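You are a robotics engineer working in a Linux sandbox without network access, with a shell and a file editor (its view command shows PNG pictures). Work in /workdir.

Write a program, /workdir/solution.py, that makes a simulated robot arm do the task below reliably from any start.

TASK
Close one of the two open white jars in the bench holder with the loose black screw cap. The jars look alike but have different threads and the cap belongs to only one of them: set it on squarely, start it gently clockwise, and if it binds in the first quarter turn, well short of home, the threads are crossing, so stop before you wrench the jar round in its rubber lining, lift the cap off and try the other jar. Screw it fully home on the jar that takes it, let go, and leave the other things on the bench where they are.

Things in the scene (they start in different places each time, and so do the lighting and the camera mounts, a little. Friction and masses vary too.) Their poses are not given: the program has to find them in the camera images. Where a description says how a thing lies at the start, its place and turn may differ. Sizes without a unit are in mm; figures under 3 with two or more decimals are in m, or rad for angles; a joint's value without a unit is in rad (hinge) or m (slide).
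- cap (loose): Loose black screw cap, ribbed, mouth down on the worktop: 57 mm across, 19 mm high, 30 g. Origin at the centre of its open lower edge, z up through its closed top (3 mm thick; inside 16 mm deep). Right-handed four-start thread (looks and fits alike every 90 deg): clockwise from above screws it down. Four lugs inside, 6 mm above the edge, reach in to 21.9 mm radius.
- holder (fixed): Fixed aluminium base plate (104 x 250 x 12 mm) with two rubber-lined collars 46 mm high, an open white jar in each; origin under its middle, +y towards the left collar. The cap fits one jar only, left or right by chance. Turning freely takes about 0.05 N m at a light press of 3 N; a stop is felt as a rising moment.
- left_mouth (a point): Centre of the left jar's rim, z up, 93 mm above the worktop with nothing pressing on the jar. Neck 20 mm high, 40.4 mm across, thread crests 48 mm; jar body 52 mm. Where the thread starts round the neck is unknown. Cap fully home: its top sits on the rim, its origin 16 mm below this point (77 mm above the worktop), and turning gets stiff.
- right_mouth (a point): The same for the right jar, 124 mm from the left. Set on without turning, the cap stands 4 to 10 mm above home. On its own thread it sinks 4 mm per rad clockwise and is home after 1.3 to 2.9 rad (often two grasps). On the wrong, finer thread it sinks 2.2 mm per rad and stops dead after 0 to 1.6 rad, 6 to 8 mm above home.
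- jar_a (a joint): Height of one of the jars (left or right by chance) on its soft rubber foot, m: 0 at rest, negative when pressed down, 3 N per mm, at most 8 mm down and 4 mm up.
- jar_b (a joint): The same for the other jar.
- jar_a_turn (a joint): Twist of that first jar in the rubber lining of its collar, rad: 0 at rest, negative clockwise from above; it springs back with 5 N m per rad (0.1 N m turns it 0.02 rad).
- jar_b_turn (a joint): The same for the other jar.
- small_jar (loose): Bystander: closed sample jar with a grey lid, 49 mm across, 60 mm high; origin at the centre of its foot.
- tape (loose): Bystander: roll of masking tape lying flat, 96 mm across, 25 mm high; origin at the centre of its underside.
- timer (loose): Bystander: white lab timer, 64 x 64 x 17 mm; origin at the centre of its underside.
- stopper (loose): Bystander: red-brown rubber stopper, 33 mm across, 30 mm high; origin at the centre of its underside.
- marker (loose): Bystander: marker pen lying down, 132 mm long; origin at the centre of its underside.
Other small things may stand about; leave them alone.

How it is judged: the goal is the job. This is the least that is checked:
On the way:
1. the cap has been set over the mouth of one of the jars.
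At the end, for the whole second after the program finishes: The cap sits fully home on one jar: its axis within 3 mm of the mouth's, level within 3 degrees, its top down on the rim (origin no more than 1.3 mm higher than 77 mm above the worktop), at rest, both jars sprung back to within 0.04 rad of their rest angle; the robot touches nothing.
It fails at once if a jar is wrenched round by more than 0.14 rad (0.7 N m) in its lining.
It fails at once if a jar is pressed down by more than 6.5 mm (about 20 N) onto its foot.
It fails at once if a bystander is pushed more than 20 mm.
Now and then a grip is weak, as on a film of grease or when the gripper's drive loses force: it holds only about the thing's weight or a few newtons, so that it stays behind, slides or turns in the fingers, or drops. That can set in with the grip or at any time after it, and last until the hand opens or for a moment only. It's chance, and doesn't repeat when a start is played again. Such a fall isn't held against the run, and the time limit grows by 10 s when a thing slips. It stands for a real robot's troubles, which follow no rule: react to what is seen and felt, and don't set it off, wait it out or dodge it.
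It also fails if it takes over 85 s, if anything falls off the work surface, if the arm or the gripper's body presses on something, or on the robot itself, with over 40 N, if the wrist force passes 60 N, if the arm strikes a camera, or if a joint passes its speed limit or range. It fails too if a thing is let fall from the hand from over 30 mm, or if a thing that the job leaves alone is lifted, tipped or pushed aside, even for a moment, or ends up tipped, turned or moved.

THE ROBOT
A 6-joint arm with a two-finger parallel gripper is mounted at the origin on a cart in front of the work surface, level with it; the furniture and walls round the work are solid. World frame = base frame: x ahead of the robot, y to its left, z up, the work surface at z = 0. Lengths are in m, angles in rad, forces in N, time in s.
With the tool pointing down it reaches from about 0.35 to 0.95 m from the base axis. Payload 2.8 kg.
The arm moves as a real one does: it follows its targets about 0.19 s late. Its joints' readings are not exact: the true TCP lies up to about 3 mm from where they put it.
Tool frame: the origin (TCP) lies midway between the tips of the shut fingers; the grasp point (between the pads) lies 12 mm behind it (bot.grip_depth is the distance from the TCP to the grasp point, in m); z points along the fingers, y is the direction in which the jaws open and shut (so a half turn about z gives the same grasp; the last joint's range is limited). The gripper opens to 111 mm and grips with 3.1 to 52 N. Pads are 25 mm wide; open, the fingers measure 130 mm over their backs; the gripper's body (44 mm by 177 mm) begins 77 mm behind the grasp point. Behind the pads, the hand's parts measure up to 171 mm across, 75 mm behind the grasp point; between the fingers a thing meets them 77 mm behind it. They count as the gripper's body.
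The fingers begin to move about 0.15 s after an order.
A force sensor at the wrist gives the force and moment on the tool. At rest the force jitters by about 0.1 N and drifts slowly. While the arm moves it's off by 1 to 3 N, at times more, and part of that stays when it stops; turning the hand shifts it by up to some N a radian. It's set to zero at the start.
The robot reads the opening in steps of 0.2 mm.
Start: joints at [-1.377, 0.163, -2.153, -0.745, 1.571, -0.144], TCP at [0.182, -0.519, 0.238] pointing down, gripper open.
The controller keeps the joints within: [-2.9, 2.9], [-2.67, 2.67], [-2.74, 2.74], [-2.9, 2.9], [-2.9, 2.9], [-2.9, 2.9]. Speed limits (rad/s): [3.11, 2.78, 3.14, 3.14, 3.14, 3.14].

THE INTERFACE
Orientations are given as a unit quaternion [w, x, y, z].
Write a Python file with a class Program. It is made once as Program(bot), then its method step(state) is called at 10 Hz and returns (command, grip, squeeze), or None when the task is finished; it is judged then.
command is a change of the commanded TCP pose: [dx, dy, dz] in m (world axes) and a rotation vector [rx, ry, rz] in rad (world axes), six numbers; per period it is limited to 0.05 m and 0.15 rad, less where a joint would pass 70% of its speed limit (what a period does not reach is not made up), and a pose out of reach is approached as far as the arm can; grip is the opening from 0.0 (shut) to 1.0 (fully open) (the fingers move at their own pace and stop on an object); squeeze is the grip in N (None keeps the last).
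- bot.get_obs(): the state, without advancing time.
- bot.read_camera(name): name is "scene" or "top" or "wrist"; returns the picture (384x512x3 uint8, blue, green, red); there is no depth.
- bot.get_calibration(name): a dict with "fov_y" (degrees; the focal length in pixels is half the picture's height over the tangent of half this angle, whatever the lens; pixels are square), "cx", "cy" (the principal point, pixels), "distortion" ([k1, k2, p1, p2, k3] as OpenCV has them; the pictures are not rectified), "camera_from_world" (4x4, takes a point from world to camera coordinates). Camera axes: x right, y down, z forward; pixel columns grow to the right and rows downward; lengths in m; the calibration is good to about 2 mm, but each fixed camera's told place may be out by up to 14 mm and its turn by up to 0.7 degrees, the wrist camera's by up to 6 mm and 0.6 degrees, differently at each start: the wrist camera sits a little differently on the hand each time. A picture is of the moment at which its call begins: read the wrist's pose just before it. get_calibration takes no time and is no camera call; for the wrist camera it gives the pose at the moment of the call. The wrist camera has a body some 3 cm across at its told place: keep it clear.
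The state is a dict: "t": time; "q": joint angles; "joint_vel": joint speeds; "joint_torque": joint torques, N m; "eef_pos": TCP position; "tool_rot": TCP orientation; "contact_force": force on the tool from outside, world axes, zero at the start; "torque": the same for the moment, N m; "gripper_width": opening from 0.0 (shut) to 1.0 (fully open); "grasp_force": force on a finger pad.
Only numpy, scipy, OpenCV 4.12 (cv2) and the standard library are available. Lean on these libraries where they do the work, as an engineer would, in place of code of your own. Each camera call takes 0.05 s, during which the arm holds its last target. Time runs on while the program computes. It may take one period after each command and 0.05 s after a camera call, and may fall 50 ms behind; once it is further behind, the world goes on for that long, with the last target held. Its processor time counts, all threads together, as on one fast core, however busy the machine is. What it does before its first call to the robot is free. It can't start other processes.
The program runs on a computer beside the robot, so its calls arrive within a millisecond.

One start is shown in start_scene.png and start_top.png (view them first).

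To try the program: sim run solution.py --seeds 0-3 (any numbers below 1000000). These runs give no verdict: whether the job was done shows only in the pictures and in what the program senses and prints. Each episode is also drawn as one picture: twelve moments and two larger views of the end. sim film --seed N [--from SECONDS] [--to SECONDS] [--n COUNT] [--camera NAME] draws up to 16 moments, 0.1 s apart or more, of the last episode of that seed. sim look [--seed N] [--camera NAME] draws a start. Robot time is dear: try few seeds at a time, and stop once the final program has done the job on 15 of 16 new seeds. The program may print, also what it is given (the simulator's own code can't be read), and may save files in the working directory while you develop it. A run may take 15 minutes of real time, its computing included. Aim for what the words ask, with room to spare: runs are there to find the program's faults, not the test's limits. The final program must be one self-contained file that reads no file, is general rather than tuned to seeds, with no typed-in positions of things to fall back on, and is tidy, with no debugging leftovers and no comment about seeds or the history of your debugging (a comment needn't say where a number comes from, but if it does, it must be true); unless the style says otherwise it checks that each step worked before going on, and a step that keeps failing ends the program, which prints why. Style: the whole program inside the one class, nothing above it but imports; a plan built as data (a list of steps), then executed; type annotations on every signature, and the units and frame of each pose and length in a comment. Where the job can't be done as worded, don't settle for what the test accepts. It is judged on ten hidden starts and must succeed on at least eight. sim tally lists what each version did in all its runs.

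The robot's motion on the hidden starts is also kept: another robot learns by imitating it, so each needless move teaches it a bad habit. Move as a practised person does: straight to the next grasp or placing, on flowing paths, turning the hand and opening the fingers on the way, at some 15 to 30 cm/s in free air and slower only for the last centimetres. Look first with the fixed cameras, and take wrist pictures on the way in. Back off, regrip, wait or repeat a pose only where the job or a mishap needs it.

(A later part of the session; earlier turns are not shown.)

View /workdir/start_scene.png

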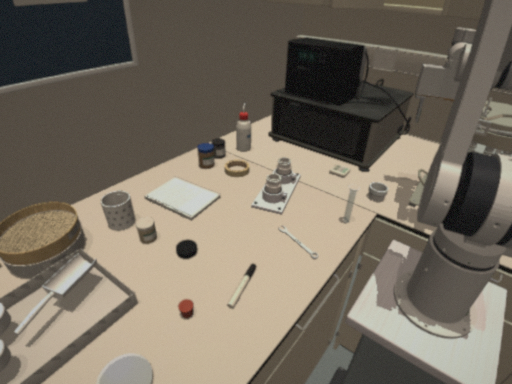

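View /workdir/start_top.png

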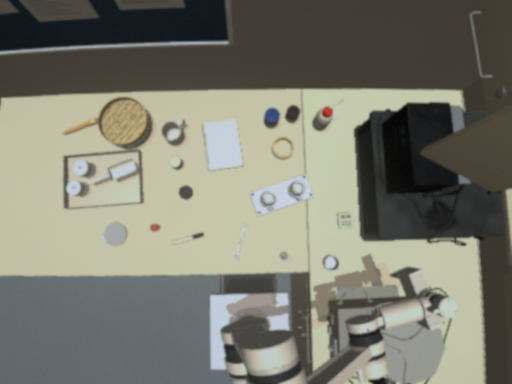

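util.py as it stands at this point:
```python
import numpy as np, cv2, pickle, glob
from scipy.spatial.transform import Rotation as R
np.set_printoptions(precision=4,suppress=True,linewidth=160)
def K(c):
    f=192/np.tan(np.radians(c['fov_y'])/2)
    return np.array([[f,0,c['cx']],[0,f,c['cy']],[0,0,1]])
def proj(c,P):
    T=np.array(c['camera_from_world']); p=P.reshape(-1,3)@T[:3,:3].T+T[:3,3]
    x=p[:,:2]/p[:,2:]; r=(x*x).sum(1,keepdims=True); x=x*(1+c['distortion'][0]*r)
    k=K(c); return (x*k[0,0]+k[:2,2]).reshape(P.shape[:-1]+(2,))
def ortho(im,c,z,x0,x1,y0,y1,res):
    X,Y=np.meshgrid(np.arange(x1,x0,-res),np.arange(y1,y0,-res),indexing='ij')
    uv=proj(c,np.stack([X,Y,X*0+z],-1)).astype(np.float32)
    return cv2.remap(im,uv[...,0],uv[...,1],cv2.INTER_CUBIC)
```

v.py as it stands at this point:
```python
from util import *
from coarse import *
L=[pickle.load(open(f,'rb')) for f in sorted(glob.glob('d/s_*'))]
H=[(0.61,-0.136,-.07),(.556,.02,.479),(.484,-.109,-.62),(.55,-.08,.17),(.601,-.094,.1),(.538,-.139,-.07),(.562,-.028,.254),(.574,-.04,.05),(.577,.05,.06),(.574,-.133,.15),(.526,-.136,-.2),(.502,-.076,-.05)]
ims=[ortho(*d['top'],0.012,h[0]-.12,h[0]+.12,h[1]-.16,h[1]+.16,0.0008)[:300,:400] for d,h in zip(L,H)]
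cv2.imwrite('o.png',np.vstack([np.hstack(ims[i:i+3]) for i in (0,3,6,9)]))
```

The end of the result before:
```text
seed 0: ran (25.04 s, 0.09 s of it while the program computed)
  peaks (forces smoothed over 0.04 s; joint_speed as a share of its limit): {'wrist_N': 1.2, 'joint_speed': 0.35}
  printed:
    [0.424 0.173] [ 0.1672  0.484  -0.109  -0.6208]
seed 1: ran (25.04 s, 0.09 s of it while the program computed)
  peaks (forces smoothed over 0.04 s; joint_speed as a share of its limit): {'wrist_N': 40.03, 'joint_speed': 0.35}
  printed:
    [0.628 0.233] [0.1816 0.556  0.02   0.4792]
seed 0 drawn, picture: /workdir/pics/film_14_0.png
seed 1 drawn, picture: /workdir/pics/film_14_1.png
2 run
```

```bash
cd /workdir; cat > v.py <<'E'
from util import *
for n,f in enumerate(sorted(glob.glob('e/e_*'))):
    log,pics,info=pickle.load(open(f,'rb')); print(info[0],len(pics))
    ims=[]
    for k,(tag,st,c,im) in enumerate(pics):
        im=im.copy(); cv2.putText(im,'%d %s %.2f'%(k,tag,st['eef_pos'][2]),(5,20),0,.7,(0,0,255),2); ims.append(cv2.resize(im,(320,240),interpolation=cv2.INTER_AREA))
    while len(ims)%6: ims.append(ims[0]*0)
    cv2.imwrite('o%d.png'%n,np.vstack([np.hstack(ims[i:i+6]) for i in range(0,len(ims),6)]))
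    for tag,st,p,y in log:
        q=st['tool_rot'];m=R.from_quat([*q[1:],q[0]]).as_matrix()
        if n==1 or tag in('down','close'):print(tag,'%.2f'%st['t'],p,np.round((st['eef_pos']-p)*1e3,1),'%.2f %.3f'%(y,np.arctan2(m[1,0],m[0,0])-y),np.round(st['contact_force'],1),np.round(st['torque'],3),'%.1f %.1f'%(st['gripper_width']*111,st['grasp_force']),'%.2f'%st['q'][5])
E
python3 v.py
```

View /workdir/o0.png

View /workdir/o1.png

View /workdir/pics/film_14_1.png

```text
[0.424 0.173] 33
down 10.89 [0.424  0.173  0.0988] [ 0.1 -0.4  1.8] 0.80 -0.000 [-0.8 -0.5  0.2] [-0.02   0.019  0.007] 75.2 0.0 -0.59
down 10.99 [0.424  0.173  0.0954] [ 0.1 -0.4  5.2] 0.80 -0.000 [-0.9 -0.2 -0.2] [-0.018  0.018  0.016] 86.0 0.0 -0.59
down 11.09 [0.424  0.173  0.0902] [ 0.6 -0.3 10.3] 0.80 -0.000 [-0.7 -0.8  0.1] [-0.022  0.039  0.011] 88.4 0.0 -0.59
down 11.19 [0.424  0.173  0.0835] [ 1.2 -0.1 15.4] 0.80 -0.000 [-1.4 -0.2 -0.3] [-0.028  0.051  0.017] 88.7 0.0 -0.59
down 11.29 [0.424  0.173  0.0756] [ 1.9  0.  19.8] 0.80 -0.000 [-1.5 -1.   0.1] [-0.028  0.037  0.012] 88.9 0.0 -0.59
down 11.44 [0.424  0.173  0.0669] [ 2.4  0.2 20.1] 0.80 -0.000 [-0.7 -1.4 -1.6] [-0.018  0.014  0.022] 88.9 0.0 -0.59
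down 11.54 [0.424  0.173  0.0577] [ 3.2  0.3 24.4] 0.80 0.000 [-0.4 -1.1 -0.7] [-0.005  0.01   0.006] 88.9 0.0 -0.59
down 11.64 [0.424  0.173  0.0483] [ 2.8  0.2 26.7] 0.80 0.000 [-0.8 -1.4  1.9] [-0.008  0.027  0.007] 88.9 0.0 -0.59
down 11.74 [0.424  0.173  0.0391] [ 2.7  0.2 27.2] 0.80 -0.000 [ 0.1 -2.5  0.3] [-0.01   0.02   0.011] 88.9 0.0 -0.59
down 11.84 [0.424  0.173  0.0304] [ 2.1  0.1 26.2] 0.80 -0.000 [-1.1 -1.4  0.3] [-0.025  0.001  0.011] 88.9 0.0 -0.59
down 11.99 [0.424  0.173  0.0225] [-0.1 -0.4 19.9] 0.80 -0.000 [-0.6 -0.6 -0.5] [-0.03   0.021  0.013] 88.9 0.0 -0.59
down 12.09 [0.424  0.173  0.0158] [-0.7 -0.6 20.2] 0.80 -0.000 [ 0.2 -0.2 -0. ] [-0.013  0.015  0.014] 88.9 0.0 -0.59
down 12.19 [0.424  0.173  0.0106] [-2.  -0.8 18. ] 0.80 -0.000 [-0.6 -1.1  0.1] [-0.003  0.009 -0.007] 88.9 0.0 -0.59
down 12.29 [0.424  0.173  0.0072] [-3.  -1.  13.5] 0.80 -0.000 [-0.9 -0.2 -0.5] [-0.026  0.03   0.006] 88.9 0.0 -0.59
down 12.39 [0.424 0.173 0.006] [-2.2 -0.9  8.4] 0.80 -0.000 [-1.4 -0.  -0.7] [-0.037  0.02   0.01 ] 88.9 0.0 -0.59
down 12.54 [0.424 0.173 0.006] [-1.3 -0.7  2.6] 0.80 -0.000 [-0.5  0.  -0. ] [-0.019  0.015  0.003] 88.9 0.0 -0.59
down 12.64 [0.424 0.173 0.006] [-0.6 -0.5  1.4] 0.80 -0.000 [-0.8 -0.3  0.2] [-0.003  0.003  0.019] 88.9 0.0 -0.59
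down 12.74 [0.424 0.173 0.006] [-0.  -0.4  1.2] 0.80 -0.000 [-0.6 -0.6  0.3] [-0.02   0.004  0.006] 88.9 0.0 -0.59
down 12.84 [0.424 0.173 0.006] [ 0.3 -0.3  1.3] 0.80 -0.000 [-0.6 -0.4  0.2] [-0.026  0.011 -0.015] 88.9 0.0 -0.59
close 12.94 [0.424 0.173 0.006] [ 0.3 -0.3  1.1] 0.80 -0.000 [-0.5 -0.5  0. ] [-0.01   0.04   0.018] 88.9 0.0 -0.59
close 13.09 [0.424 0.173 0.006] [ 0.2 -0.4  0.8] 0.80 -0.000 [-0.4 -0.3  0. ] [-0.026  0.013 -0.003] 88.9 0.0 -0.59
close 13.19 [0.424 0.173 0.006] [ 0.2 -0.4  0.7] 0.80 -0.000 [-0.4 -0.3  0.1] [-0.009  0.023 -0.   ] 86.2 0.0 -0.59
close 13.29 [0.424 0.173 0.006] [ 0.1 -0.4  0.7] 0.80 -0.000 [-0.6 -0.4  0.1] [-0.021  0.009  0.008] 75.4 0.0 -0.59
close 13.39 [0.424 0.173 0.006] [ 0.1 -0.3  0.6] 0.80 -0.000 [-0.3 -0.7  0.2] [-0.027  0.026 -0.018] 63.4 0.0 -0.59
close 13.49 [0.424 0.173 0.006] [ 0.1 -0.4  0.6] 0.80 -0.000 [-0.7 -0.4  0.6] [-0.025  0.033  0.013] 56.8 15.0 -0.59
close 13.59 [0.424 0.173 0.006] [ 0.1 -0.4  0.6] 0.80 -0.000 [-0.6 -0.5  0.6] [-0.01   0.018  0.011] 56.8 15.0 -0.59
close 13.69 [0.424 0.173 0.006] [ 0.1 -0.4  0.6] 0.80 -0.000 [-0.4 -0.3  0.9] [-0.028  0.025  0.004] 56.8 15.0 -0.59
close 13.79 [0.424 0.173 0.006] [ 0.1 -0.4  0.6] 0.80 -0.000 [-0.8 -0.5  0.5] [-0.012  0.019 -0.011] 56.8 15.0 -0.59
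close 13.89 [0.424 0.173 0.006] [ 0.1 -0.4  0.6] 0.80 -0.000 [-0.5 -0.4  0.4] [-0.01   0.028  0.014] 56.8 15.0 -0.59
close 13.99 [0.424 0.173 0.006] [ 0.  -0.4  0.6] 0.80 -0.000 [-0.5 -0.7  0.7] [-0.007  0.021  0.007] 56.8 15.0 -0.59
close 14.09 [0.424 0.173 0.006] [ 0.1 -0.4  0.6] 0.80 -0.000 [-0.6 -0.6  0.5] [-0.024  0.03   0.015] 56.8 15.0 -0.59
[0.628 0.233] 33
fly 0.00 [ 0.1833 -0.5167  0.2378] [-1.1 -1.8 -0. ] -1.23 -0.004 [0. 0. 0.] [0.014 0.009 0.005] 111.0 0.0 -0.14
fly 0.34 [ 0.1866 -0.5116  0.2379] [-4.4 -6.9 -0. ] -1.22 -0.016 [ 0.2 -0.2  0.2] [-0.002 -0.001 -0.006] 111.0 0.0 -0.14
fly 0.44 [ 0.1918 -0.5034  0.2379] [ -9.7 -15.1  -0.1] -1.20 -0.035 [-0.1 -0.3 -0.3] [-0.011 -0.008  0.001] 111.0 0.0 -0.14
fly 0.54 [ 0.1989 -0.4923  0.2379] [-15.7 -24.9   0.7] -1.17 -0.055 [-0.2  0.4  0.6] [-0.02   0.01  -0.011] 111.0 0.0 -0.15
fly 0.69 [ 0.2077 -0.4786  0.238 ] [-18.6 -29.3   0.9] -1.14 -0.066 [-0.1  0.3 -1. ] [ 0.008  0.008 -0.009] 111.0 0.0 -0.15
fly 0.79 [ 0.2179 -0.4625  0.2381] [-23.5 -37.5   0.9] -1.10 -0.084 [-0.4 -0.  -0. ] [-0.012  0.04   0.001] 111.0 0.0 -0.16
fly 0.89 [ 0.2296 -0.4442  0.2381] [-27.9 -44.3   0.4] -1.06 -0.100 [-0.3 -0.6 -0. ] [-0.031  0.021 -0.001] 111.0 0.0 -0.17
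fly 0.99 [ 0.2425 -0.424   0.2382] [-31.5 -50.2   0.4] -1.02 -0.114 [ 0.1 -0.7  0.3] [-0.014  0.022 -0.003] 111.0 0.0 -0.17
fly 1.14 [ 0.2565 -0.4022  0.2383] [-30.7 -49.6   1.4] -0.97 -0.112 [-1.5  0.2 -1.3] [-0.002  0.018  0.007] 111.0 0.0 -0.19
fly 1.24 [ 0.2713 -0.3789  0.2384] [-36.2 -58.2   1. ] -0.91 -0.132 [-0.8 -0.5 -0.3] [-0.042  0.024 -0.008] 111.0 0.0 -0.19
fly 1.34 [ 0.287  -0.3544  0.2385] [-39.9 -63.7   0.1] -0.86 -0.145 [ 1.  -0.1  1.2] [-0.022  0.011  0.002] 111.0 0.0 -0.20
fly 1.44 [ 0.3032 -0.3289  0.2386] [-42.2 -67.8   0.4] -0.80 -0.154 [ 3.2  1.2 -1.6] [-0.011  0.02   0.008] 111.0 0.0 -0.20
fly 1.59 [ 0.3199 -0.3028  0.2387] [-38.5 -62.9   1.8] -0.74 -0.142 [-1.4  2.5 -1.2] [ 0.025 -0.023  0.004] 111.0 0.0 -0.21
fly 1.69 [ 0.3369 -0.2761  0.2388] [-43.  -70.7   2. ] -0.68 -0.158 [-0.9 -0.8 -0.4] [-0.042  0.02  -0.003] 111.0 0.0 -0.21
fly 1.79 [ 0.3541 -0.2492  0.2389] [-44.9 -74.8   2.1] -0.62 -0.164 [-2.3  1.6  1. ] [-0.001  0.009  0.004] 111.0 0.0 -0.21
fly 1.89 [ 0.3713 -0.2224  0.239 ] [-45.2 -76.8   3. ] -0.55 -0.167 [-0.7  0.   2.1] [ 0.012 -0.     0.005] 111.0 0.0 -0.20
fly 2.04 [ 0.3883 -0.1957  0.2391] [-39.2 -67.8   3.8] -0.49 -0.145 [-0.7  0.9  0.5] [ 0.019 -0.008  0.014] 111.0 0.0 -0.19
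fly 2.14 [ 0.405  -0.1695  0.2392] [-42.6 -73.    3.6] -0.43 -0.158 [ 0.1  2.9 -0.7] [-0.016  0.014 -0.017] 111.0 0.0 -0.18
fly 2.24 [ 0.4212 -0.1441  0.2393] [-43.6 -73.9   3.5] -0.38 -0.161 [ 3.1  1.6 -1.3] [-0.004  0.01   0.017] 111.0 0.0 -0.17
fly 2.34 [ 0.4369 -0.1196  0.2394] [-44.8 -71.1   3.1] -0.32 -0.158 [-0.2  1.8  0.7] [ 0.027  0.016 -0.006] 111.0 0.0 -0.16
fly 2.49 [ 0.4517 -0.0963  0.2395] [-39.3 -58.6   2.3] -0.27 -0.131 [ 1.   1.5 -0.1] [ 0.012  0.002 -0.013] 111.0 0.0 -0.14
fly 2.59 [ 0.4657 -0.0745  0.2396] [-41.3 -61.    2. ] -0.22 -0.137 [0.2 1.8 0. ] [-0.01   0.016 -0.006] 111.0 0.0 -0.13
fly 2.69 [ 0.4786 -0.0543  0.2397] [-40.6 -59.5   2. ] -0.17 -0.133 [ 0.1 -0.8  1.2] [-0.015 -0.013 -0.005] 111.0 0.0 -0.13
fly 2.79 [ 0.4902 -0.036   0.2398] [-38.5 -55.6   1.7] -0.13 -0.124 [-0.2  0.4  2.4] [-0.011 -0.003  0.007] 111.0 0.0 -0.12
fly 2.94 [ 0.5005 -0.0199  0.2398] [-31.3 -42.9   0.9] -0.09 -0.095 [-0.8 -0.2  0.8] [ 0.022 -0.023  0.01 ] 111.0 0.0 -0.11
fly 3.04 [ 0.5093 -0.0062  0.2399] [-30.5 -41.6   1.2] -0.06 -0.092 [-0.3 -1.1 -0.8] [-0.004  0.012  0.008] 111.0 0.0 -0.11
fly 3.14 [0.5164 0.0049 0.2399] [-27.2 -37.1   2. ] -0.03 -0.081 [-0.   0.3  0.5] [ 0.018  0.004 -0.01 ] 111.0 0.0 -0.11
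fly 3.24 [0.5216 0.0131 0.24  ] [-22.6 -30.4   2.3] -0.02 -0.066 [ 0.2  1.5 -1.8] [0.03  0.    0.014] 111.0 0.0 -0.11
fly 3.39 [0.5249 0.0182 0.24  ] [-13.3 -18.6   2.7] -0.00 -0.040 [ 0.6 -0.1 -0.1] [ 0.021 -0.023  0.003] 111.0 0.0 -0.11
fly 3.49 [0.526 0.02  0.24 ] [ -8.9 -13.1   1.9] 0.00 -0.028 [ 0.2 -0.  -1.1] [ 0.013 -0.009  0.002] 111.0 0.0 -0.11
fly 3.59 [0.526 0.02  0.24 ] [-4.5 -7.   1.3] 0.00 -0.015 [ 0.2  0.7 -1.3] [ 0.02  -0.023  0.013] 111.0 0.0 -0.11
fly 3.69 [0.526 0.02  0.24 ] [-1.8 -2.9  0.7] 0.00 -0.007 [-0.3  0.3 -0.7] [ 0.016 -0.008  0.02 ] 111.0 0.0 -0.11
fly 3.79 [0.526 0.02  0.24 ] [-0.7 -1.3  0.6] 0.00 -0.003 [ 0.5  1.  -0.4] [ 0.036 -0.008  0.004] 111.0 0.0 -0.11
fly 3.89 [0.526 0.02  0.24 ] [-0.2 -0.8  0.9] 0.00 -0.002 [ 0.   0.5 -0.2] [-0.002 -0.002  0.028] 111.0 0.0 -0.11
fly 3.99 [0.526 0.02  0.24 ] [-0.  -0.7  1. ] 0.00 -0.001 [-0.1  0.7 -0.1] [ 0.    -0.003 -0.003] 111.0 0.0 -0.11
tocap 4.09 [0.5267 0.0215 0.239 ] [-0.7 -2.2  1.9] 0.01 -0.006 [-0.   0.9 -0.3] [ 0.013 -0.016  0.021] 111.0 0.0 -0.11
tocap 4.24 [0.5289 0.026  0.2361] [-2.8 -6.4  4.6] 0.02 -0.023 [ 0.   0.7 -0.2] [-0.005  0.006  0.011] 111.0 0.0 -0.11
tocap 4.34 [0.5322 0.0329 0.2315] [ -6.  -12.6   8.5] 0.05 -0.045 [0.  0.2 0.4] [0.004 0.004 0.003] 111.0 0.0 -0.12
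tocap 4.44 [0.5366 0.0422 0.2254] [-10.4 -19.   11.9] 0.08 -0.070 [-0.3 -0.3  0.5] [-0.014  0.004  0.009] 111.0 0.0 -0.12
tocap 4.59 [0.5419 0.0533 0.2181] [-11.8 -23.   14.4] 0.12 -0.085 [ 0.2 -0.3  0.7] [-0.008 -0.008  0.005] 111.0 0.0 -0.13
tocap 4.69 [0.548  0.066  0.2098] [-14.4 -29.7  19.3] 0.17 -0.109 [ 1.1 -1.2 -0.8] [-0.014  0.012  0.017] 111.0 0.0 -0.14
tocap 4.79 [0.5547 0.08   0.2006] [-16.3 -34.7  23.4] 0.23 -0.128 [-0.8 -0.3  0.9] [-0.029  0.007  0.033] 111.0 0.0 -0.16
tocap 4.89 [0.5619 0.095  0.1907] [-17.9 -38.4  25.7] 0.28 -0.142 [ 0.5 -0.  -0.6] [-0.01   0.     0.015] 111.0 0.0 -0.18
tocap 5.04 [0.5694 0.1106 0.1805] [-17.7 -36.4  22.8] 0.34 -0.136 [-1.   0.7 -0. ] [0.012 0.004 0.022] 111.0 0.0 -0.21
tocap 5.14 [0.577  0.1265 0.17  ] [-19.5 -41.4  27.1] 0.40 -0.153 [ 0.6 -0.6  1. ] [-0.018  0.007  0.002] 111.0 0.0 -0.24
tocap 5.24 [0.5846 0.1424 0.1595] [-20.  -43.7  29.8] 0.46 -0.161 [ 0.7  2.  -1.3] [-0.014 -0.003  0.001] 111.0 0.0 -0.26
tocap 5.34 [0.5921 0.158  0.1493] [-20.4 -44.1  29.8] 0.52 -0.163 [-1.1 -0.8 -0.1] [ 0.002 -0.005  0.003] 111.0 0.0 -0.30
tocap 5.49 [0.5993 0.173  0.1394] [-18.3 -37.9  23.7] 0.57 -0.141 [ 0.5  0.7 -0.4] [-0.     0.009  0.008] 111.0 0.0 -0.34
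tocap 5.59 [0.606  0.187  0.1302] [-18.8 -39.6  25.6] 0.63 -0.146 [ 0.6  1.5 -0.4] [-0.011  0.007 -0.006] 111.0 0.0 -0.37
tocap 5.69 [0.6121 0.1997 0.1219] [-17.7 -38.4  26. ] 0.68 -0.142 [-0.4  0.1 -0.9] [ 0.008 -0.004 -0.003] 111.0 0.0 -0.40
tocap 5.79 [0.6174 0.2108 0.1146] [-16.6 -35.3  23.4] 0.72 -0.130 [ 0.   1.3 -0.9] [-0.009  0.005  0.012] 111.0 0.0 -0.43
tocap 5.94 [0.6218 0.2201 0.1085] [-13.2 -26.4  15.8] 0.75 -0.098 [-0.5  0.8 -1. ] [ 0.012 -0.004  0.014] 111.0 0.0 -0.47
tocap 6.04 [0.6251 0.227  0.1039] [-11.7 -24.2  15.4] 0.78 -0.089 [ 0.1 -0.4  0.9] [-0.008  0.009  0.005] 111.0 0.0 -0.49
tocap 6.14 [0.6273 0.2315 0.101 ] [ -8.5 -19.3  13.7] 0.79 -0.070 [0.7 1.7 0.6] [ 0.002 -0.006 -0.006] 111.0 0.0 -0.51
tocap 6.24 [0.628 0.233 0.1  ] [ -5.5 -12.6   8.8] 0.80 -0.046 [-0.2  1.9  1. ] [ 0.03  -0.016  0.009] 111.0 0.0 -0.53
tocap 6.39 [0.628 0.233 0.1  ] [-2.3 -4.6  2.2] 0.80 -0.016 [-0.3  1.4 -0.2] [ 0.014 -0.019 -0.004] 111.0 0.0 -0.55
tocap 6.49 [0.628 0.233 0.1  ] [-0.9 -2.2  1.2] 0.80 -0.007 [ 0.3  0.3 -0.6] [ 0.009 -0.022  0.006] 111.0 0.0 -0.56
tocap 6.59 [0.628 0.233 0.1  ] [-0.1 -1.2  1.3] 0.80 -0.002 [ 0.2  0.7 -0.2] [ 0.006 -0.01   0.008] 111.0 0.0 -0.56
tocap 6.69 [0.628 0.233 0.1  ] [ 0.2 -0.8  1.5] 0.80 -0.001 [0.1 0.6 0.5] [ 0.012 -0.002  0.004] 111.0 0.0 -0.56
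tocap 6.79 [0.628 0.233 0.1  ] [ 0.3 -0.7  1.3] 0.80 -0.000 [ 0.3  0.7 -0. ] [ 0.019 -0.014 -0.012] 111.0 0.0 -0.56
fing 6.89 [0.628 0.233 0.1  ] [ 0.3 -0.7  1.1] 0.80 -0.000 [0.1 0.5 0.1] [-0.005 -0.008  0.009] 111.0 0.0 -0.56
fing 7.04 [0.628 0.233 0.1  ] [ 0.1 -0.4  0.8] 0.80 -0.000 [0.4 0.8 0. ] [-0.001 -0.022  0.007] 111.0 0.0 -0.56
fing 7.14 [0.628 0.233 0.1  ] [ 0.1 -0.4  0.8] 0.80 -0.000 [0.4 0.6 0.1] [-0.013 -0.008  0.032] 108.3 0.0 -0.56
fing 7.24 [0.628 0.233 0.1  ] [ 0.1 -0.4  0.7] 0.80 -0.000 [ 0.4  0.6 -0.1] [-0.01  -0.035  0.009] 97.7 0.0 -0.56
fing 7.34 [0.628 0.233 0.1  ] [ 0.1 -0.4  0.7] 0.80 0.000 [0.3 0.9 0.1] [ 0.001 -0.029  0.012] 86.4 0.0 -0.56
fing 7.44 [0.628 0.233 0.1  ] [ 0.1 -0.4  0.6] 0.80 0.000 [0.  0.5 0.2] [-0.019 -0.01  -0.005] 83.6 0.0 -0.56
fing 7.54 [0.628 0.233 0.1  ] [ 0.1 -0.4  0.7] 0.80 0.000 [0.2 0.5 0.1] [ 0.022 -0.015  0.011] 83.3 0.0 -0.56
fing 7.64 [0.628 0.233 0.1  ] [ 0.1 -0.4  0.7] 0.80 0.000 [0.2 0.5 0.1] [-0.001 -0.022 -0.007] 83.3 0.0 -0.56
fing 7.74 [0.628 0.233 0.1  ] [ 0.1 -0.4  0.6] 0.80 -0.000 [0.3 0.6 0.2] [-0.005 -0.014  0.009] 83.3 0.0 -0.56
fing 7.84 [0.628 0.233 0.1  ] [ 0.1 -0.4  0.7] 0.80 0.000 [0.2 0.7 0.1] [-0.006 -0.024  0.015] 83.3 0.0 -0.56
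fing 7.94 [0.628 0.233 0.1  ] [ 0.1 -0.4  0.6] 0.80 -0.000 [0.3 0.6 0.1] [ 0.005 -0.029  0.022] 83.3 0.0 -0.56
fing 8.09 [0.628 0.233 0.1  ] [ 0.1 -0.4  0.7] 0.80 0.000 [0.2 0.5 0.3] [ 0.008  0.002 -0.   ] 83.3 0.0 -0.56
fing 8.19 [0.628 0.233 0.1  ] [ 0.1 -0.4  0.6] 0.80 -0.000 [0.1 0.8 0.1] [0.013 0.008 0.015] 80.5 0.0 -0.56
fing 8.29 [0.628 0.233 0.1  ] [ 0.1 -0.4  0.6] 0.80 0.000 [0.2 0.7 0.2] [0.01  0.002 0.002] 69.9 0.0 -0.56
fing 8.39 [0.628 0.233 0.1  ] [ 0.  -0.4  0.6] 0.80 0.000 [0.3 0.5 0.2] [-0.011 -0.031  0.015] 59.9 0.0 -0.56
fing 8.49 [0.628 0.233 0.1  ] [ 0.1 -0.4  0.6] 0.80 0.000 [0.4 0.7 0.1] [ 0.008  0.002 -0.003] 57.9 0.0 -0.56
fing 8.59 [0.628 0.233 0.1  ] [ 0.  -0.4  0.6] 0.80 0.000 [0.3 0.6 0.2] [-0.002  0.004  0.022] 57.7 0.0 -0.56
fing 8.69 [0.628 0.233 0.1  ] [ 0.1 -0.4  0.6] 0.80 -0.000 [0.2 0.6 0.2] [ 0.009 -0.013 -0.014] 57.7 0.0 -0.56
fing 8.79 [0.628 0.233 0.1  ] [ 0.1 -0.3  0.6] 0.80 0.000 [0.2 0.8 0.2] [0.008 0.007 0.002] 57.7 0.0 -0.56
fing 8.89 [0.628 0.233 0.1  ] [ 0.1 -0.4  0.6] 0.80 0.000 [0.4 0.4 0.2] [ 0.002 -0.005  0.007] 57.7 0.0 -0.56
fing 8.99 [0.628 0.233 0.1  ] [ 0.1 -0.4  0.6] 0.80 0.000 [0.3 0.8 0.1] [ 0.006 -0.007 -0.006] 57.7 0.0 -0.56
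fing 9.14 [0.628 0.233 0.1  ] [ 0.1 -0.3  0.6] 0.80 0.000 [0.4 0.8 0.2] [-0.022  0.001 -0.009] 57.7 0.0 -0.56
fing 9.24 [0.628 0.233 0.1  ] [ 0.1 -0.4  0.6] 0.80 0.000 [0.1 0.8 0.1] [ 0.001 -0.013  0.01 ] 55.0 0.0 -0.56
fing 9.34 [0.628 0.233 0.1  ] [ 0.1 -0.4  0.6] 0.80 0.000 [0.1 0.5 0.1] [-0.     0.002  0.004] 44.4 0.0 -0.56
fing 9.44 [0.628 0.233 0.1  ] [ 0.1 -0.4  0.7] 0.80 -0.000 [0.  0.6 0.1] [ 0.004 -0.007  0.009] 32.3 0.0 -0.56
fing 9.54 [0.628 0.233 0.1  ] [ 0.1 -0.4  0.6] 0.80 0.000 [0.3 0.7 0. ] [ 0.003 -0.006 -0.006] 19.9 0.0 -0.56
fing 9.64 [0.628 0.233 0.1  ] [ 0.1 -0.4  0.7] 0.80 0.000 [0.4 0.6 0.1] [-0.003 -0.007  0.005] 7.7 0.0 -0.56
fing 9.74 [0.628 0.233 0.1  ] [ 0.1 -0.4  0.6] 0.80 0.000 [0.3 0.6 0.6] [-0.004  0.002  0.002] 0.9 0.0 -0.56
fing 9.84 [0.628 0.233 0.1  ] [ 0.1 -0.4  0.6] 0.80 -0.000 [0.2 0.7 0.3] [-0.004 -0.008 -0.002] 0.4 0.0 -0.56
fing 9.94 [0.628 0.233 0.1  ] [ 0.1 -0.4  0.6] 0.80 -0.000 [0.1 0.7 0.2] [ 0.008 -0.023  0.005] 0.4 0.0 -0.56
fing 10.04 [0.628 0.233 0.1  ] [ 0.1 -0.4  0.6] 0.80 0.000 [0.3 0.4 0.2] [-0.011  0.001  0.014] 0.4 0.0 -0.56
fing 10.19 [0.628 0.233 0.1  ] [ 0.1 -0.4  0.6] 0.80 -0.000 [0.2 0.8 0.1] [-0.011  0.015 -0.   ] 0.4 0.0 -0.56
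fing 10.29 [0.628 0.233 0.1  ] [ 0.1 -0.4  0.7] 0.80 0.000 [0.4 0.6 0.1] [ 0.009 -0.007  0.008] 3.1 0.0 -0.56
fing 10.39 [0.628 0.233 0.1  ] [ 0.1 -0.3  0.7] 0.80 0.000 [0.1 0.6 0. ] [-0.011 -0.018  0.003] 13.7 0.0 -0.56
fing 10.49 [0.628 0.233 0.1  ] [ 0.1 -0.4  0.6] 0.80 0.000 [0.  0.6 0. ] [-0.014 -0.001  0.017] 25.9 0.0 -0.56
fing 10.59 [0.628 0.233 0.1  ] [ 0.1 -0.4  0.6] 0.80 0.000 [0.1 0.6 0.1] [ 0.011 -0.003 -0.009] 38.2 0.0 -0.56
fing 10.69 [0.628 0.233 0.1  ] [ 0.1 -0.4  0.6] 0.80 0.000 [0.2 0.6 0.2] [-0.011 -0.009  0.021] 50.4 0.0 -0.56
fing 10.79 [0.628 0.233 0.1  ] [ 0.1 -0.4  0.6] 0.80 0.000 [0.3 0.5 0.3] [-0.001 -0.006  0.007] 62.8 0.0 -0.56
down 10.89 [0.628  0.233  0.0988] [ 0.1 -0.4  1.8] 0.80 0.000 [0.1 0.7 0.1] [0.011 0.004 0.016] 75.2 0.0 -0.56
down 10.99 [0.628  0.233  0.0954] [ 0.  -0.4  5.2] 0.80 -0.000 [0.4 0.5 0. ] [ 0.009 -0.015  0.014] 86.0 0.0 -0.56
down 11.09 [0.628  0.233  0.0902] [ 0.3 -0.3 10.2] 0.80 0.000 [-0.1  0.2  0.6] [-0.001 -0.027  0.002] 88.4 0.0 -0.56
down 11.19 [0.628  0.233  0.0835] [ 0.6 -0.2 15.2] 0.80 0.000 [-0.3  0.9  0.8] [0.   0.   0.01] 88.7 0.0 -0.56
down 11.29 [0.628  0.233  0.0756] [ 1.  -0.2 19.5] 0.80 0.000 [-0.   0.9  0.4] [-0.001 -0.01  -0.01 ] 88.9 0.0 -0.56
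down 11.44 [0.628  0.233  0.0669] [ 1.3 -0.1 20.1] 0.80 0.000 [-0.2 -0.3 -0.5] [-0.002  0.001  0.018] 88.9 0.0 -0.56
down 11.54 [0.628  0.233  0.0577] [ 1.9  0.  24.5] 0.80 0.000 [-0.8  0.1  0.7] [ 0.002 -0.003  0.001] 88.9 0.0 -0.56
down 11.64 [0.628  0.233  0.0483] [ 2.4  0.2 27.2] 0.80 0.000 [-0.2 -0.2  0.4] [ 0.001 -0.005  0.003] 88.9 0.0 -0.56
down 11.74 [0.628  0.233  0.0391] [ 2.4  0.2 27.6] 0.80 -0.000 [ 0.6 -0.1  0.7] [-0.003  0.     0.022] 88.9 0.0 -0.56
down 11.84 [0.628  0.233  0.0304] [ 1.6 -0.  26.3] 0.80 0.000 [-0.2  0.2  1.7] [ 0.001 -0.009 -0.   ] 88.9 0.0 -0.56
down 11.99 [0.628  0.233  0.0225] [-0.1 -0.4 20. ] 0.80 0.000 [ 0.8 -0.6 -0.3] [ 0.004 -0.005  0.026] 88.9 0.0 -0.56
down 12.09 [0.628  0.233  0.0158] [-0.3 -0.5 20.3] 0.80 -0.000 [ 1.   0.8 -0.7] [ 0.006 -0.003  0.022] 88.9 0.0 -0.56
down 12.19 [0.628  0.233  0.0106] [-0.8 -0.6 18.2] 0.80 0.000 [-0.7  1.4  1.1] [ 0.009 -0.026 -0.001] 88.9 0.0 -0.56
down 12.29 [0.628  0.233  0.0072] [-2.2 -1.  13.2] 0.80 -0.000 [0.5 0.5 0.5] [ 0.008 -0.026  0.026] 88.9 0.0 -0.56
down 12.39 [0.628 0.233 0.006] [ 1.1 -1.  11.3] 0.80 -0.000 [-2.1 -5.3 33.4] [-2.294 -0.517 -0.238] 88.9 16.6 -0.56
down 12.54 [0.628 0.233 0.006] [ 5.2 -0.8  9.8] 0.80 -0.000 [ 4.6 -7.4 38.9] [-2.988 -2.312 -0.081] 88.9 19.3 -0.56
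down 12.64 [0.628 0.233 0.006] [3.1 0.3 5.6] 0.80 0.000 [0.1 1.  0.8] [ 0.038 -0.001  0.004] 88.9 0.0 -0.56
down 12.74 [0.628 0.233 0.006] [ 1.6 -0.1  2. ] 0.80 0.000 [-0.8  0.2  0.7] [0.021 0.018 0.012] 88.9 0.0 -0.56
down 12.84 [0.628 0.233 0.006] [ 1.  -0.2  1. ] 0.80 0.000 [0.4 1.  0.3] [ 0.013 -0.031  0.008] 88.9 0.1 -0.56
close 12.94 [0.628 0.233 0.006] [ 0.5 -0.4  0.5] 0.80 0.000 [0.4 0.9 0.2] [ 0.006 -0.007  0.008] 88.9 0.0 -0.56
close 13.09 [0.628 0.233 0.006] [ 0.1 -0.5  0.1] 0.80 0.000 [0.3 1.  0. ] [-0.002 -0.02   0.013] 88.9 0.0 -0.56
close 13.19 [0.628 0.233 0.006] [-0.1 -0.5 -0. ] 0.80 -0.000 [0.1 0.5 0.1] [-0.022 -0.016 -0.005] 86.2 0.0 -0.56
close 13.29 [0.628 0.233 0.006] [-0.2 -0.5 -0.1] 0.80 0.000 [0.2 0.8 0.3] [-0.012 -0.028 -0.005] 75.4 0.1 -0.56
close 13.39 [0.628 0.233 0.006] [-0.2 -0.5 -0.2] 0.80 0.000 [0.2 0.8 0.2] [-0.016 -0.026  0.016] 63.4 0.1 -0.56
close 13.49 [0.628 0.233 0.006] [-0.2 -0.6 -0.2] 0.80 -0.000 [0.2 0.7 0.3] [-0.023 -0.036 -0.002] 51.1 0.1 -0.56
close 13.59 [0.628 0.233 0.006] [-0.3 -0.5 -0.2] 0.80 0.000 [0.4 0.5 0.5] [-0.008 -0.024 -0.007] 38.7 0.1 -0.56
close 13.69 [0.628 0.233 0.006] [-0.3 -0.5 -0.3] 0.80 0.000 [0.3 0.7 0.3] [-0.02  -0.03   0.004] 26.5 0.1 -0.56
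close 13.79 [0.628 0.233 0.006] [-0.3 -0.6 -0.2] 0.80 0.000 [ 0.4  0.7 -0.1] [-0.009 -0.023  0.016] 17.7 14.8 -0.56
close 13.89 [0.628 0.233 0.006] [-0.3 -0.5 -0.3] 0.80 0.000 [ 0.4  0.7 -0.1] [ 0.004 -0.015  0.003] 17.7 14.8 -0.56
close 13.99 [0.628 0.233 0.006] [-0.3 -0.6 -0.3] 0.80 0.000 [0.6 0.7 0.1] [-0.002 -0.025  0.012] 17.7 14.8 -0.56
close 14.09 [0.628 0.233 0.006] [-0.3 -0.5 -0.3] 0.80 0.000 [0.1 0.6 0.2] [ 0.003 -0.009  0.017] 17.7 14.8 -0.56
lift 14.19 [0.628  0.233  0.0092] [-0.4 -0.5 -3.5] 0.80 0.000 [0.2 0.7 0.2] [-0.016 -0.038  0.001] 17.7 14.8 -0.56
lift 14.34 [0.628  0.233  0.0181] [ -0.3  -0.5 -12.4] 0.80 0.000 [0.2 0.9 0.1] [-0.004 -0.06   0.007] 17.7 14.8 -0.56
lift 14.44 [0.628  0.233  0.0316] [ -0.6  -0.6 -25.1] 0.80 0.000 [-0.3  1.1 -1.6] [-0.     0.005  0.01 ] 17.7 14.8 -0.56
lift 14.54 [0.628  0.233  0.0485] [  0.3  -0.4 -36.2] 0.80 0.000 [ 0.5  1.5 -0.8] [ 0.023 -0.038  0.01 ] 17.7 14.8 -0.56
lift 14.64 [0.628  0.233  0.0677] [  0.4  -0.4 -44.9] 0.80 0.000 [ 0.2  1.1 -0.1] [0.005 0.008 0.005] 17.7 14.8 -0.56
lift 14.74 [0.628 0.233 0.088] [  0.6  -0.3 -50.4] 0.80 0.000 [-0.1  0.  -0.2] [-0.002  0.014  0.009] 17.7 14.8 -0.56
lift 14.84 [0.628  0.233  0.1083] [  1.1  -0.2 -52.9] 0.80 -0.000 [0.3 1.3 0.4] [ 0.005 -0.     0.015] 17.7 14.8 -0.56
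lift 14.94 [0.628  0.233  0.1275] [  1.2  -0.2 -52.8] 0.80 0.000 [-0.7 -0.5 -1.5] [-0.008 -0.01   0.011] 17.7 14.8 -0.56
lift 15.04 [0.628  0.233  0.1444] [  0.1  -0.5 -50.5] 0.80 0.000 [ 0.3  0.3 -0.1] [0.007 0.003 0.029] 17.7 14.8 -0.56
lift 15.14 [0.628  0.233  0.1579] [ -2.4  -1.1 -46.1] 0.80 0.000 [-0.4 -0.2 -0.3] [-0.008  0.026 -0.   ] 17.7 14.8 -0.56
lift 15.24 [0.628  0.233  0.1668] [ -3.1  -1.2 -37.1] 0.80 0.000 [ 0.1  0.4 -1. ] [-0.001 -0.003  0.003] 17.7 14.8 -0.56
lift 15.34 [0.628 0.233 0.17 ] [ -2.8  -1.2 -24.1] 0.80 0.000 [ 0.1 -0.3 -1.3] [ 0.018 -0.022  0.008] 17.7 14.8 -0.56
tojar 15.44 [0.6267 0.231  0.17  ] [ -1.4   1.  -11.5] 0.80 0.000 [-0.1  0.   0.8] [0.005 0.007 0.024] 17.7 14.8 -0.56
tojar 15.54 [0.6231 0.2253 0.17  ] [ 3.2  6.9 -3.5] 0.80 -0.000 [-0.3  0.8  0. ] [ 0.022 -0.019  0.004] 17.7 14.8 -0.56
tojar 15.64 [0.6175 0.2166 0.17  ] [ 8.6 15.7 -1. ] 0.80 0.002 [-0.6  0.4 -1.1] [-0.003  0.004  0.01 ] 17.7 14.8 -0.57
tojar 15.74 [0.6104 0.2053 0.17  ] [15.4 26.8  1.1] 0.80 0.006 [ 0.4  2.5 -0.6] [ 0.08  -0.036 -0.007] 17.7 14.8 -0.57
tojar 15.89 [0.6019 0.192  0.17  ] [15.9 31.  -0.5] 0.80 0.006 [-0.   0.9 -1.3] [ 0.017 -0.006  0.023] 17.7 14.8 -0.58
tojar 15.99 [0.5926 0.1774 0.17  ] [21.2 36.5  0. ] 0.80 0.004 [ 0.2  0.5 -0.3] [ 0.02  -0.02   0.017] 17.7 14.8 -0.59
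tojar 16.09 [0.5827 0.1619 0.17  ] [24.3 39.9 -0.2] 0.80 0.003 [-1.1 -0.3 -1.3] [ 0.026 -0.03   0.022] 17.7 14.8 -0.61
tojar 16.19 [0.5727 0.1461 0.17  ] [26.2 42.2  0. ] 0.80 0.002 [-0.5  0.8 -1. ] [ 0.016 -0.012  0.022] 17.7 14.8 -0.62
tojar 16.34 [0.5628 0.1306 0.17  ] [23.9 37.9  1. ] 0.80 0.001 [-0.5  0.8  0.2] [-0.004  0.004  0.   ] 17.7 14.8 -0.65
tojar 16.44 [0.5535 0.116  0.17  ] [25.6 40.6  0.9] 0.80 0.002 [-0.   1.5 -0. ] [ 0.036 -0.012  0.   ] 17.7 14.8 -0.67
tojar 16.54 [0.5451 0.1027 0.17  ] [24.8 39.7  0.2] 0.80 0.002 [-0.9  0.2 -1. ] [ 0.017 -0.02   0.02 ] 17.7 14.8 -0.69
tojar 16.64 [0.5379 0.0914 0.17  ] [22.7 36.3  0.4] 0.80 0.002 [0.8 0.  0.1] [-0.003 -0.013  0.029] 17.7 14.8 -0.72
tojar 16.79 [0.5323 0.0827 0.17  ] [16.8 26.2  1.3] 0.80 0.000 [-0.3  0.7 -0.4] [-0.018  0.003  0.022] 17.7 14.8 -0.75
tojar 16.89 [0.5287 0.077  0.17  ] [14.5 22.2  1.1] 0.80 0.001 [ 1.   0.7 -0.2] [ 0.009 -0.019  0.013] 17.7 14.8 -0.76
tojar 16.99 [0.5274 0.075  0.17  ] [ 9.5 14.7  0.4] 0.80 0.001 [-0.8  0.6  0.6] [-0.021  0.011  0.006] 17.7 14.8 -0.78
tojar 17.09 [0.5274 0.075  0.17  ] [4.8 7.1 0.6] 0.80 -0.000 [-0.1  0.5 -0.8] [-0.013  0.006  0.026] 17.7 14.8 -0.79
tojar 17.19 [0.5274 0.075  0.17  ] [2.1 2.4 1. ] 0.80 -0.001 [-0.   1.5 -1.3] [-0.002  0.005  0.006] 17.7 14.8 -0.80
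tojar 17.29 [0.5274 0.075  0.17  ] [0.9 0.5 0.9] 0.80 -0.001 [ 0.2  0.4 -0.5] [-0.01  -0.008  0.016] 17.7 14.8 -0.81
tojar 17.39 [0.5274 0.075  0.17  ] [ 0.3 -0.   0.5] 0.80 -0.000 [ 0.3  0.4 -0.9] [ 0.013 -0.008  0.   ] 17.7 14.8 -0.81
tojar 17.49 [0.5274 0.075  0.17  ] [ 0.1 -0.1  0.4] 0.80 0.000 [ 0.5  0.7 -0.5] [-0.013 -0.019  0.015] 17.7 14.8 -0.81
tojar 17.59 [0.5274 0.075  0.1681] [ 0.  -0.1  2.3] 0.80 0.000 [ 0.3  0.9 -0.4] [-0.    -0.016  0.008] 17.7 14.8 -0.81
tojar 17.74 [0.5274 0.075  0.163 ] [ 0.  -0.2  7.4] 0.80 0.000 [ 0.2  1.3 -0.6] [ 0.001 -0.006  0.015] 17.7 14.8 -0.81
tojar 17.84 [0.5274 0.075  0.1558] [ 0.4 -0.3 15. ] 0.80 0.000 [ 0.2  1.3 -0.3] [ 0.02  -0.006  0.024] 17.7 14.8 -0.81
tojar 17.94 [0.5274 0.075  0.1475] [ 1.5 -0.3 23.6] 0.80 0.000 [0.6 1.1 0.2] [0.007 0.007 0.009] 17.7 14.8 -0.81
tojar 18.04 [0.5274 0.075  0.1392] [ 1.6 -0.3 26.6] 0.80 0.000 [ 0.3  1.6 -0.1] [0.007 0.011 0.006] 17.7 14.8 -0.81
tojar 18.14 [0.5274 0.075  0.132 ] [ 0.8 -0.3 24.1] 0.80 0.000 [ 0.5  0.9 -0.3] [ 0.015 -0.023 -0.013] 17.7 14.8 -0.81
tojar 18.24 [0.5274 0.075  0.1269] [ 0.1 -0.3 19.1] 0.80 0.000 [0.7 1.4 0.8] [0.003 0.    0.002] 17.7 14.8 -0.81
tojar 18.34 [0.5274 0.075  0.125 ] [-0.2 -0.3 12.6] 0.80 0.000 [ 0.7  1.2 -0.1] [ 0.006 -0.016 -0.003] 17.7 14.8 -0.81
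tojar 18.44 [0.5274 0.075  0.125 ] [-0.3 -0.3  6.1] 0.80 0.000 [-0.1  1.1  0.2] [0.005 0.006 0.028] 17.7 14.8 -0.81
tojar 18.54 [0.5274 0.075  0.125 ] [-0.4 -0.3  2.1] 0.80 0.000 [-0.5  0.6  0.1] [-0.001 -0.008  0.001] 17.7 14.8 -0.81
tojar 18.64 [0.5274 0.075  0.125 ] [-0.2 -0.3  0.9] 0.80 0.000 [ 0.3  0.5 -0.3] [ 0.002  0.006 -0.003] 17.7 14.8 -0.81
tojar 18.74 [0.5274 0.075  0.125 ] [ 0.2 -0.3  1.1] 0.80 0.000 [-0.1  0.5 -0.2] [ 0.003 -0.009 -0.002] 17.7 14.8 -0.81
tojar 18.84 [0.5274 0.075  0.125 ] [ 0.3 -0.4  1.3] 0.80 0.000 [ 0.1  0.7 -0.4] [-0.005  0.009  0.008] 17.7 14.8 -0.81
spin 18.94 [0.5274 0.075  0.125 ] [ 0.3 -0.3  1.3] 0.79 0.006 [ 0.2  0.4 -0.4] [-0.    -0.003 -0.002] 17.7 14.8 -0.81
spin 19.09 [0.5274 0.075  0.125 ] [ 0.4 -0.4  1.3] 0.78 0.022 [ 0.2  0.4 -0.4] [ 0.01  -0.006 -0.01 ] 17.7 14.8 -0.81
spin 19.19 [0.5274 0.075  0.125 ] [ 0.2 -0.3  1.1] 0.75 0.048 [ 0.1  0.4 -0.4] [-0.007  0.     0.002] 17.7 14.8 -0.81
spin 19.29 [0.5274 0.075  0.125 ] [ 0.1 -0.4  0.5] 0.72 0.072 [ 0.6  0.6 -1. ] [ 0.001 -0.002  0.002] 17.7 14.8 -0.80
spin 19.39 [0.5274 0.075  0.125 ] [-0.  -0.3  0.4] 0.67 0.097 [ 0.7 -0.1 -0.6] [-0.012 -0.001  0.004] 17.7 14.8 -0.78
spin 19.49 [0.5274 0.075  0.125 ] [ 0.  -0.3  0.4] 0.62 0.121 [ 0.1  0.4 -0.1] [ 0.008  0.001 -0.002] 17.7 14.8 -0.75
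spin 19.59 [0.5274 0.075  0.125 ] [ 0.1 -0.3  0.4] 0.56 0.145 [-0.1  0.1 -0.4] [-0.008 -0.002  0.024] 17.7 14.8 -0.71
spin 19.69 [0.5274 0.075  0.125 ] [ 0.  -0.3  0.4] 0.49 0.167 [-0.7  0.1  0.3] [-0.009  0.017  0.001] 17.7 14.8 -0.66
spin 19.79 [0.5274 0.075  0.125 ] [ 0.  -0.3  0.4] 0.41 0.187 [ 1.1 -0.4 -0.3] [-0.005 -0.004  0.009] 17.7 14.8 -0.61
spin 19.89 [0.5274 0.075  0.125 ] [ 0.  -0.3  0.4] 0.33 0.206 [ 0.1  1.3 -0.2] [-0.001 -0.007  0.021] 17.7 14.8 -0.55
spin 20.04 [0.5274 0.075  0.125 ] [ 0.  -0.3  0.4] 0.24 0.202 [-0.8  1.  -0.2] [ 0.009 -0.024  0.017] 17.7 14.8 -0.46
spin 20.14 [0.5274 0.075  0.125 ] [ 0.  -0.3  0.4] 0.15 0.230 [-0.2  0.9  0.3] [ 0.014 -0.013  0.022] 17.7 14.8 -0.39
spin 20.24 [0.5274 0.075  0.125 ] [ 0.  -0.3  0.4] 0.06 0.250 [ 0.2  1.3 -0.2] [-0.004 -0.025  0.023] 17.7 14.8 -0.31
spin 20.34 [0.5274 0.075  0.125 ] [ 0.  -0.3  0.4] -0.05 0.265 [ 0.4  0.4 -0.4] [ 0.015 -0.007  0.018] 17.7 14.8 -0.23
spin 20.44 [0.5274 0.075  0.125 ] [ 0.  -0.3  0.4] -0.15 0.277 [ 1.3  1.6 -1.6] [ 0.001 -0.02   0.016] 17.7 14.8 -0.14
spin 20.54 [0.5274 0.075  0.125 ] [ 0.  -0.3  0.4] -0.26 0.287 [0.8 1.  0.7] [ 0.009 -0.     0.019] 17.7 14.8 -0.04
spin 20.64 [0.5274 0.075  0.125 ] [ 0.  -0.3  0.4] -0.37 0.295 [-0.7  0.7 -0.3] [-0.014 -0.003  0.004] 17.7 14.8 0.06
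spin 20.74 [0.5274 0.075  0.125 ] [ 0.  -0.3  0.4] -0.48 0.301 [-0.3 -0.1 -0.5] [-0.008 -0.005  0.005] 17.7 14.8 0.17
spin 20.84 [0.5274 0.075  0.125 ] [ 0.  -0.4  0.4] -0.59 0.306 [ 0.6 -0.2  0.1] [-0.001 -0.013  0.007] 17.7 14.8 0.27
spin 20.94 [0.5274 0.075  0.125 ] [ 0.  -0.5  0.4] -0.70 0.310 [-0.   0.1 -0.8] [-0.009 -0.021  0.009] 17.7 14.8 0.38
spin 21.09 [0.5274 0.075  0.125 ] [ 0.  -0.5  0.4] -0.81 0.277 [ 0.2 -0.3 -0.5] [-0.013 -0.005 -0.002] 17.7 14.8 0.53
spin 21.19 [0.5274 0.075  0.125 ] [ 0.1 -0.5  0.5] -0.92 0.297 [-0.2  0.5 -1.5] [0.006 0.005 0.017] 17.7 14.8 0.62
spin 21.29 [0.5274 0.075  0.125 ] [-0.  -0.5  0.4] -1.03 0.305 [ 0.9  0.8 -0.6] [-0.002 -0.016  0.012] 17.7 14.8 0.72
spin 21.39 [0.5274 0.075  0.125 ] [ 0.  -0.5  0.4] -1.14 0.305 [-0.5 -0.2 -0.4] [-0.003  0.006  0.011] 17.7 14.8 0.83
spin 21.49 [0.5274 0.075  0.125 ] [ 0.  -0.5  0.4] -1.25 0.302 [-0.2 -0.2 -1.3] [ 0.015 -0.008 -0.001] 17.7 14.8 0.94
spin 21.59 [0.5274 0.075  0.125 ] [ 0.  -0.7  0.4] -1.35 0.296 [-0.5 -0.3 -0.3] [-0.014 -0.008  0.011] 17.7 14.8 1.05
spin 21.69 [0.5274 0.075  0.125 ] [ 0.1 -0.7  0.4] -1.46 0.289 [0.4 0.5 0.8] [ 0.001 -0.008  0.006] 17.7 14.8 1.16
spin 21.79 [0.5274 0.075  0.125 ] [ 0.  -0.7  0.4] -1.55 0.280 [0.4 0.7 0.1] [-0.012 -0.007  0.004] 17.7 14.8 1.26
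spin 21.89 [0.5274 0.075  0.125 ] [ 0.  -0.6  0.4] -1.64 0.269 [-1.1 -1.2 -0.1] [-0.009  0.006 -0.002] 17.7 14.8 1.37
spin 21.99 [0.5274 0.075  0.125 ] [ 0.  -0.7  0.4] -1.73 0.256 [-0.5 -0.4 -0. ] [ 0.002 -0.009  0.018] 17.7 14.8 1.47
spin 22.14 [0.5274 0.075  0.125 ] [ 0.  -0.7  0.4] -1.81 0.213 [ 0.6  0.8 -1. ] [-0.012  0.016  0.   ] 17.7 14.8 1.59
spin 22.24 [0.5274 0.075  0.125 ] [ 0.  -0.7  0.4] -1.89 0.215 [ 0.9  0.5 -0.3] [ 0.013 -0.012  0.011] 17.7 14.8 1.66
spin 22.34 [0.5274 0.075  0.125 ] [ 0.1 -0.7  0.4] -1.96 0.206 [-0.6 -0.2  0.4] [-0.012 -0.004 -0.001] 17.7 14.8 1.74
spin 22.44 [0.5274 0.075  0.125 ] [ 0.  -0.6  0.4] -2.02 0.190 [ 0.9 -0.2  0.3] [-0.002 -0.009  0.003] 17.7 14.8 1.82
spin 22.54 [0.5274 0.075  0.125 ] [-0.  -0.7  0.4] -2.07 0.171 [ 0.1  0.2 -0.3] [-0.008  0.008  0.   ] 17.7 14.8 1.89
spin 22.64 [0.5274 0.075  0.125 ] [ 0.  -0.7  0.4] -2.12 0.150 [-0.7 -1.3  0.6] [ 0.006 -0.013 -0.008] 17.7 14.8 1.96
spin 22.74 [0.5274 0.075  0.125 ] [ 0.  -0.7  0.4] -2.15 0.127 [ 0.  -0.8 -0.4] [-0.003 -0.009  0.013] 17.7 14.8 2.02
spin 22.84 [0.5274 0.075  0.125 ] [ 0.  -0.7  0.4] -2.18 0.102 [-0.1  0.6  0.1] [-0.001 -0.004  0.   ] 17.7 14.8 2.07
spin 22.94 [0.5274 0.075  0.125 ] [ 0.  -0.7  0.4] -2.19 0.075 [0.  0.7 0.5] [-0.013  0.     0.004] 17.7 14.8 2.11
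spin 23.04 [0.5274 0.075  0.125 ] [-0.  -0.7  0.4] -2.20 0.047 [-0.3  0.3 -0.6] [-0.012  0.015  0.004] 17.7 14.8 2.14
spin 23.19 [0.5274 0.075  0.125 ] [ 0.  -0.7  0.4] -2.20 0.016 [ 0.2  0.1 -0.3] [-0.002 -0.006 -0.012] 17.7 14.8 2.17
spin 23.29 [0.5274 0.075  0.125 ] [ 0.  -0.7  0.4] -2.20 0.006 [0.1 0.1 0.1] [ 0.011 -0.014  0.006] 17.7 14.8 2.18
spin 23.39 [0.5274 0.075  0.125 ] [-0.1 -0.7  0.3] -2.20 0.002 [-0.   0.1  0.2] [ 0.005 -0.012  0.001] 17.7 14.8 2.19
spin 23.49 [0.5274 0.075  0.125 ] [-0.6 -0.8 -0.2] -2.20 0.000 [ 0.1 -0.3 -0.4] [-0.001 -0.019 -0.013] 17.7 14.8 2.19
spin 23.59 [0.5274 0.075  0.125 ] [-0.8 -0.8 -0.4] -2.20 -0.000 [-0.2  0.3 -0.1] [0.004 0.005 0.003] 17.7 14.8 2.19
```

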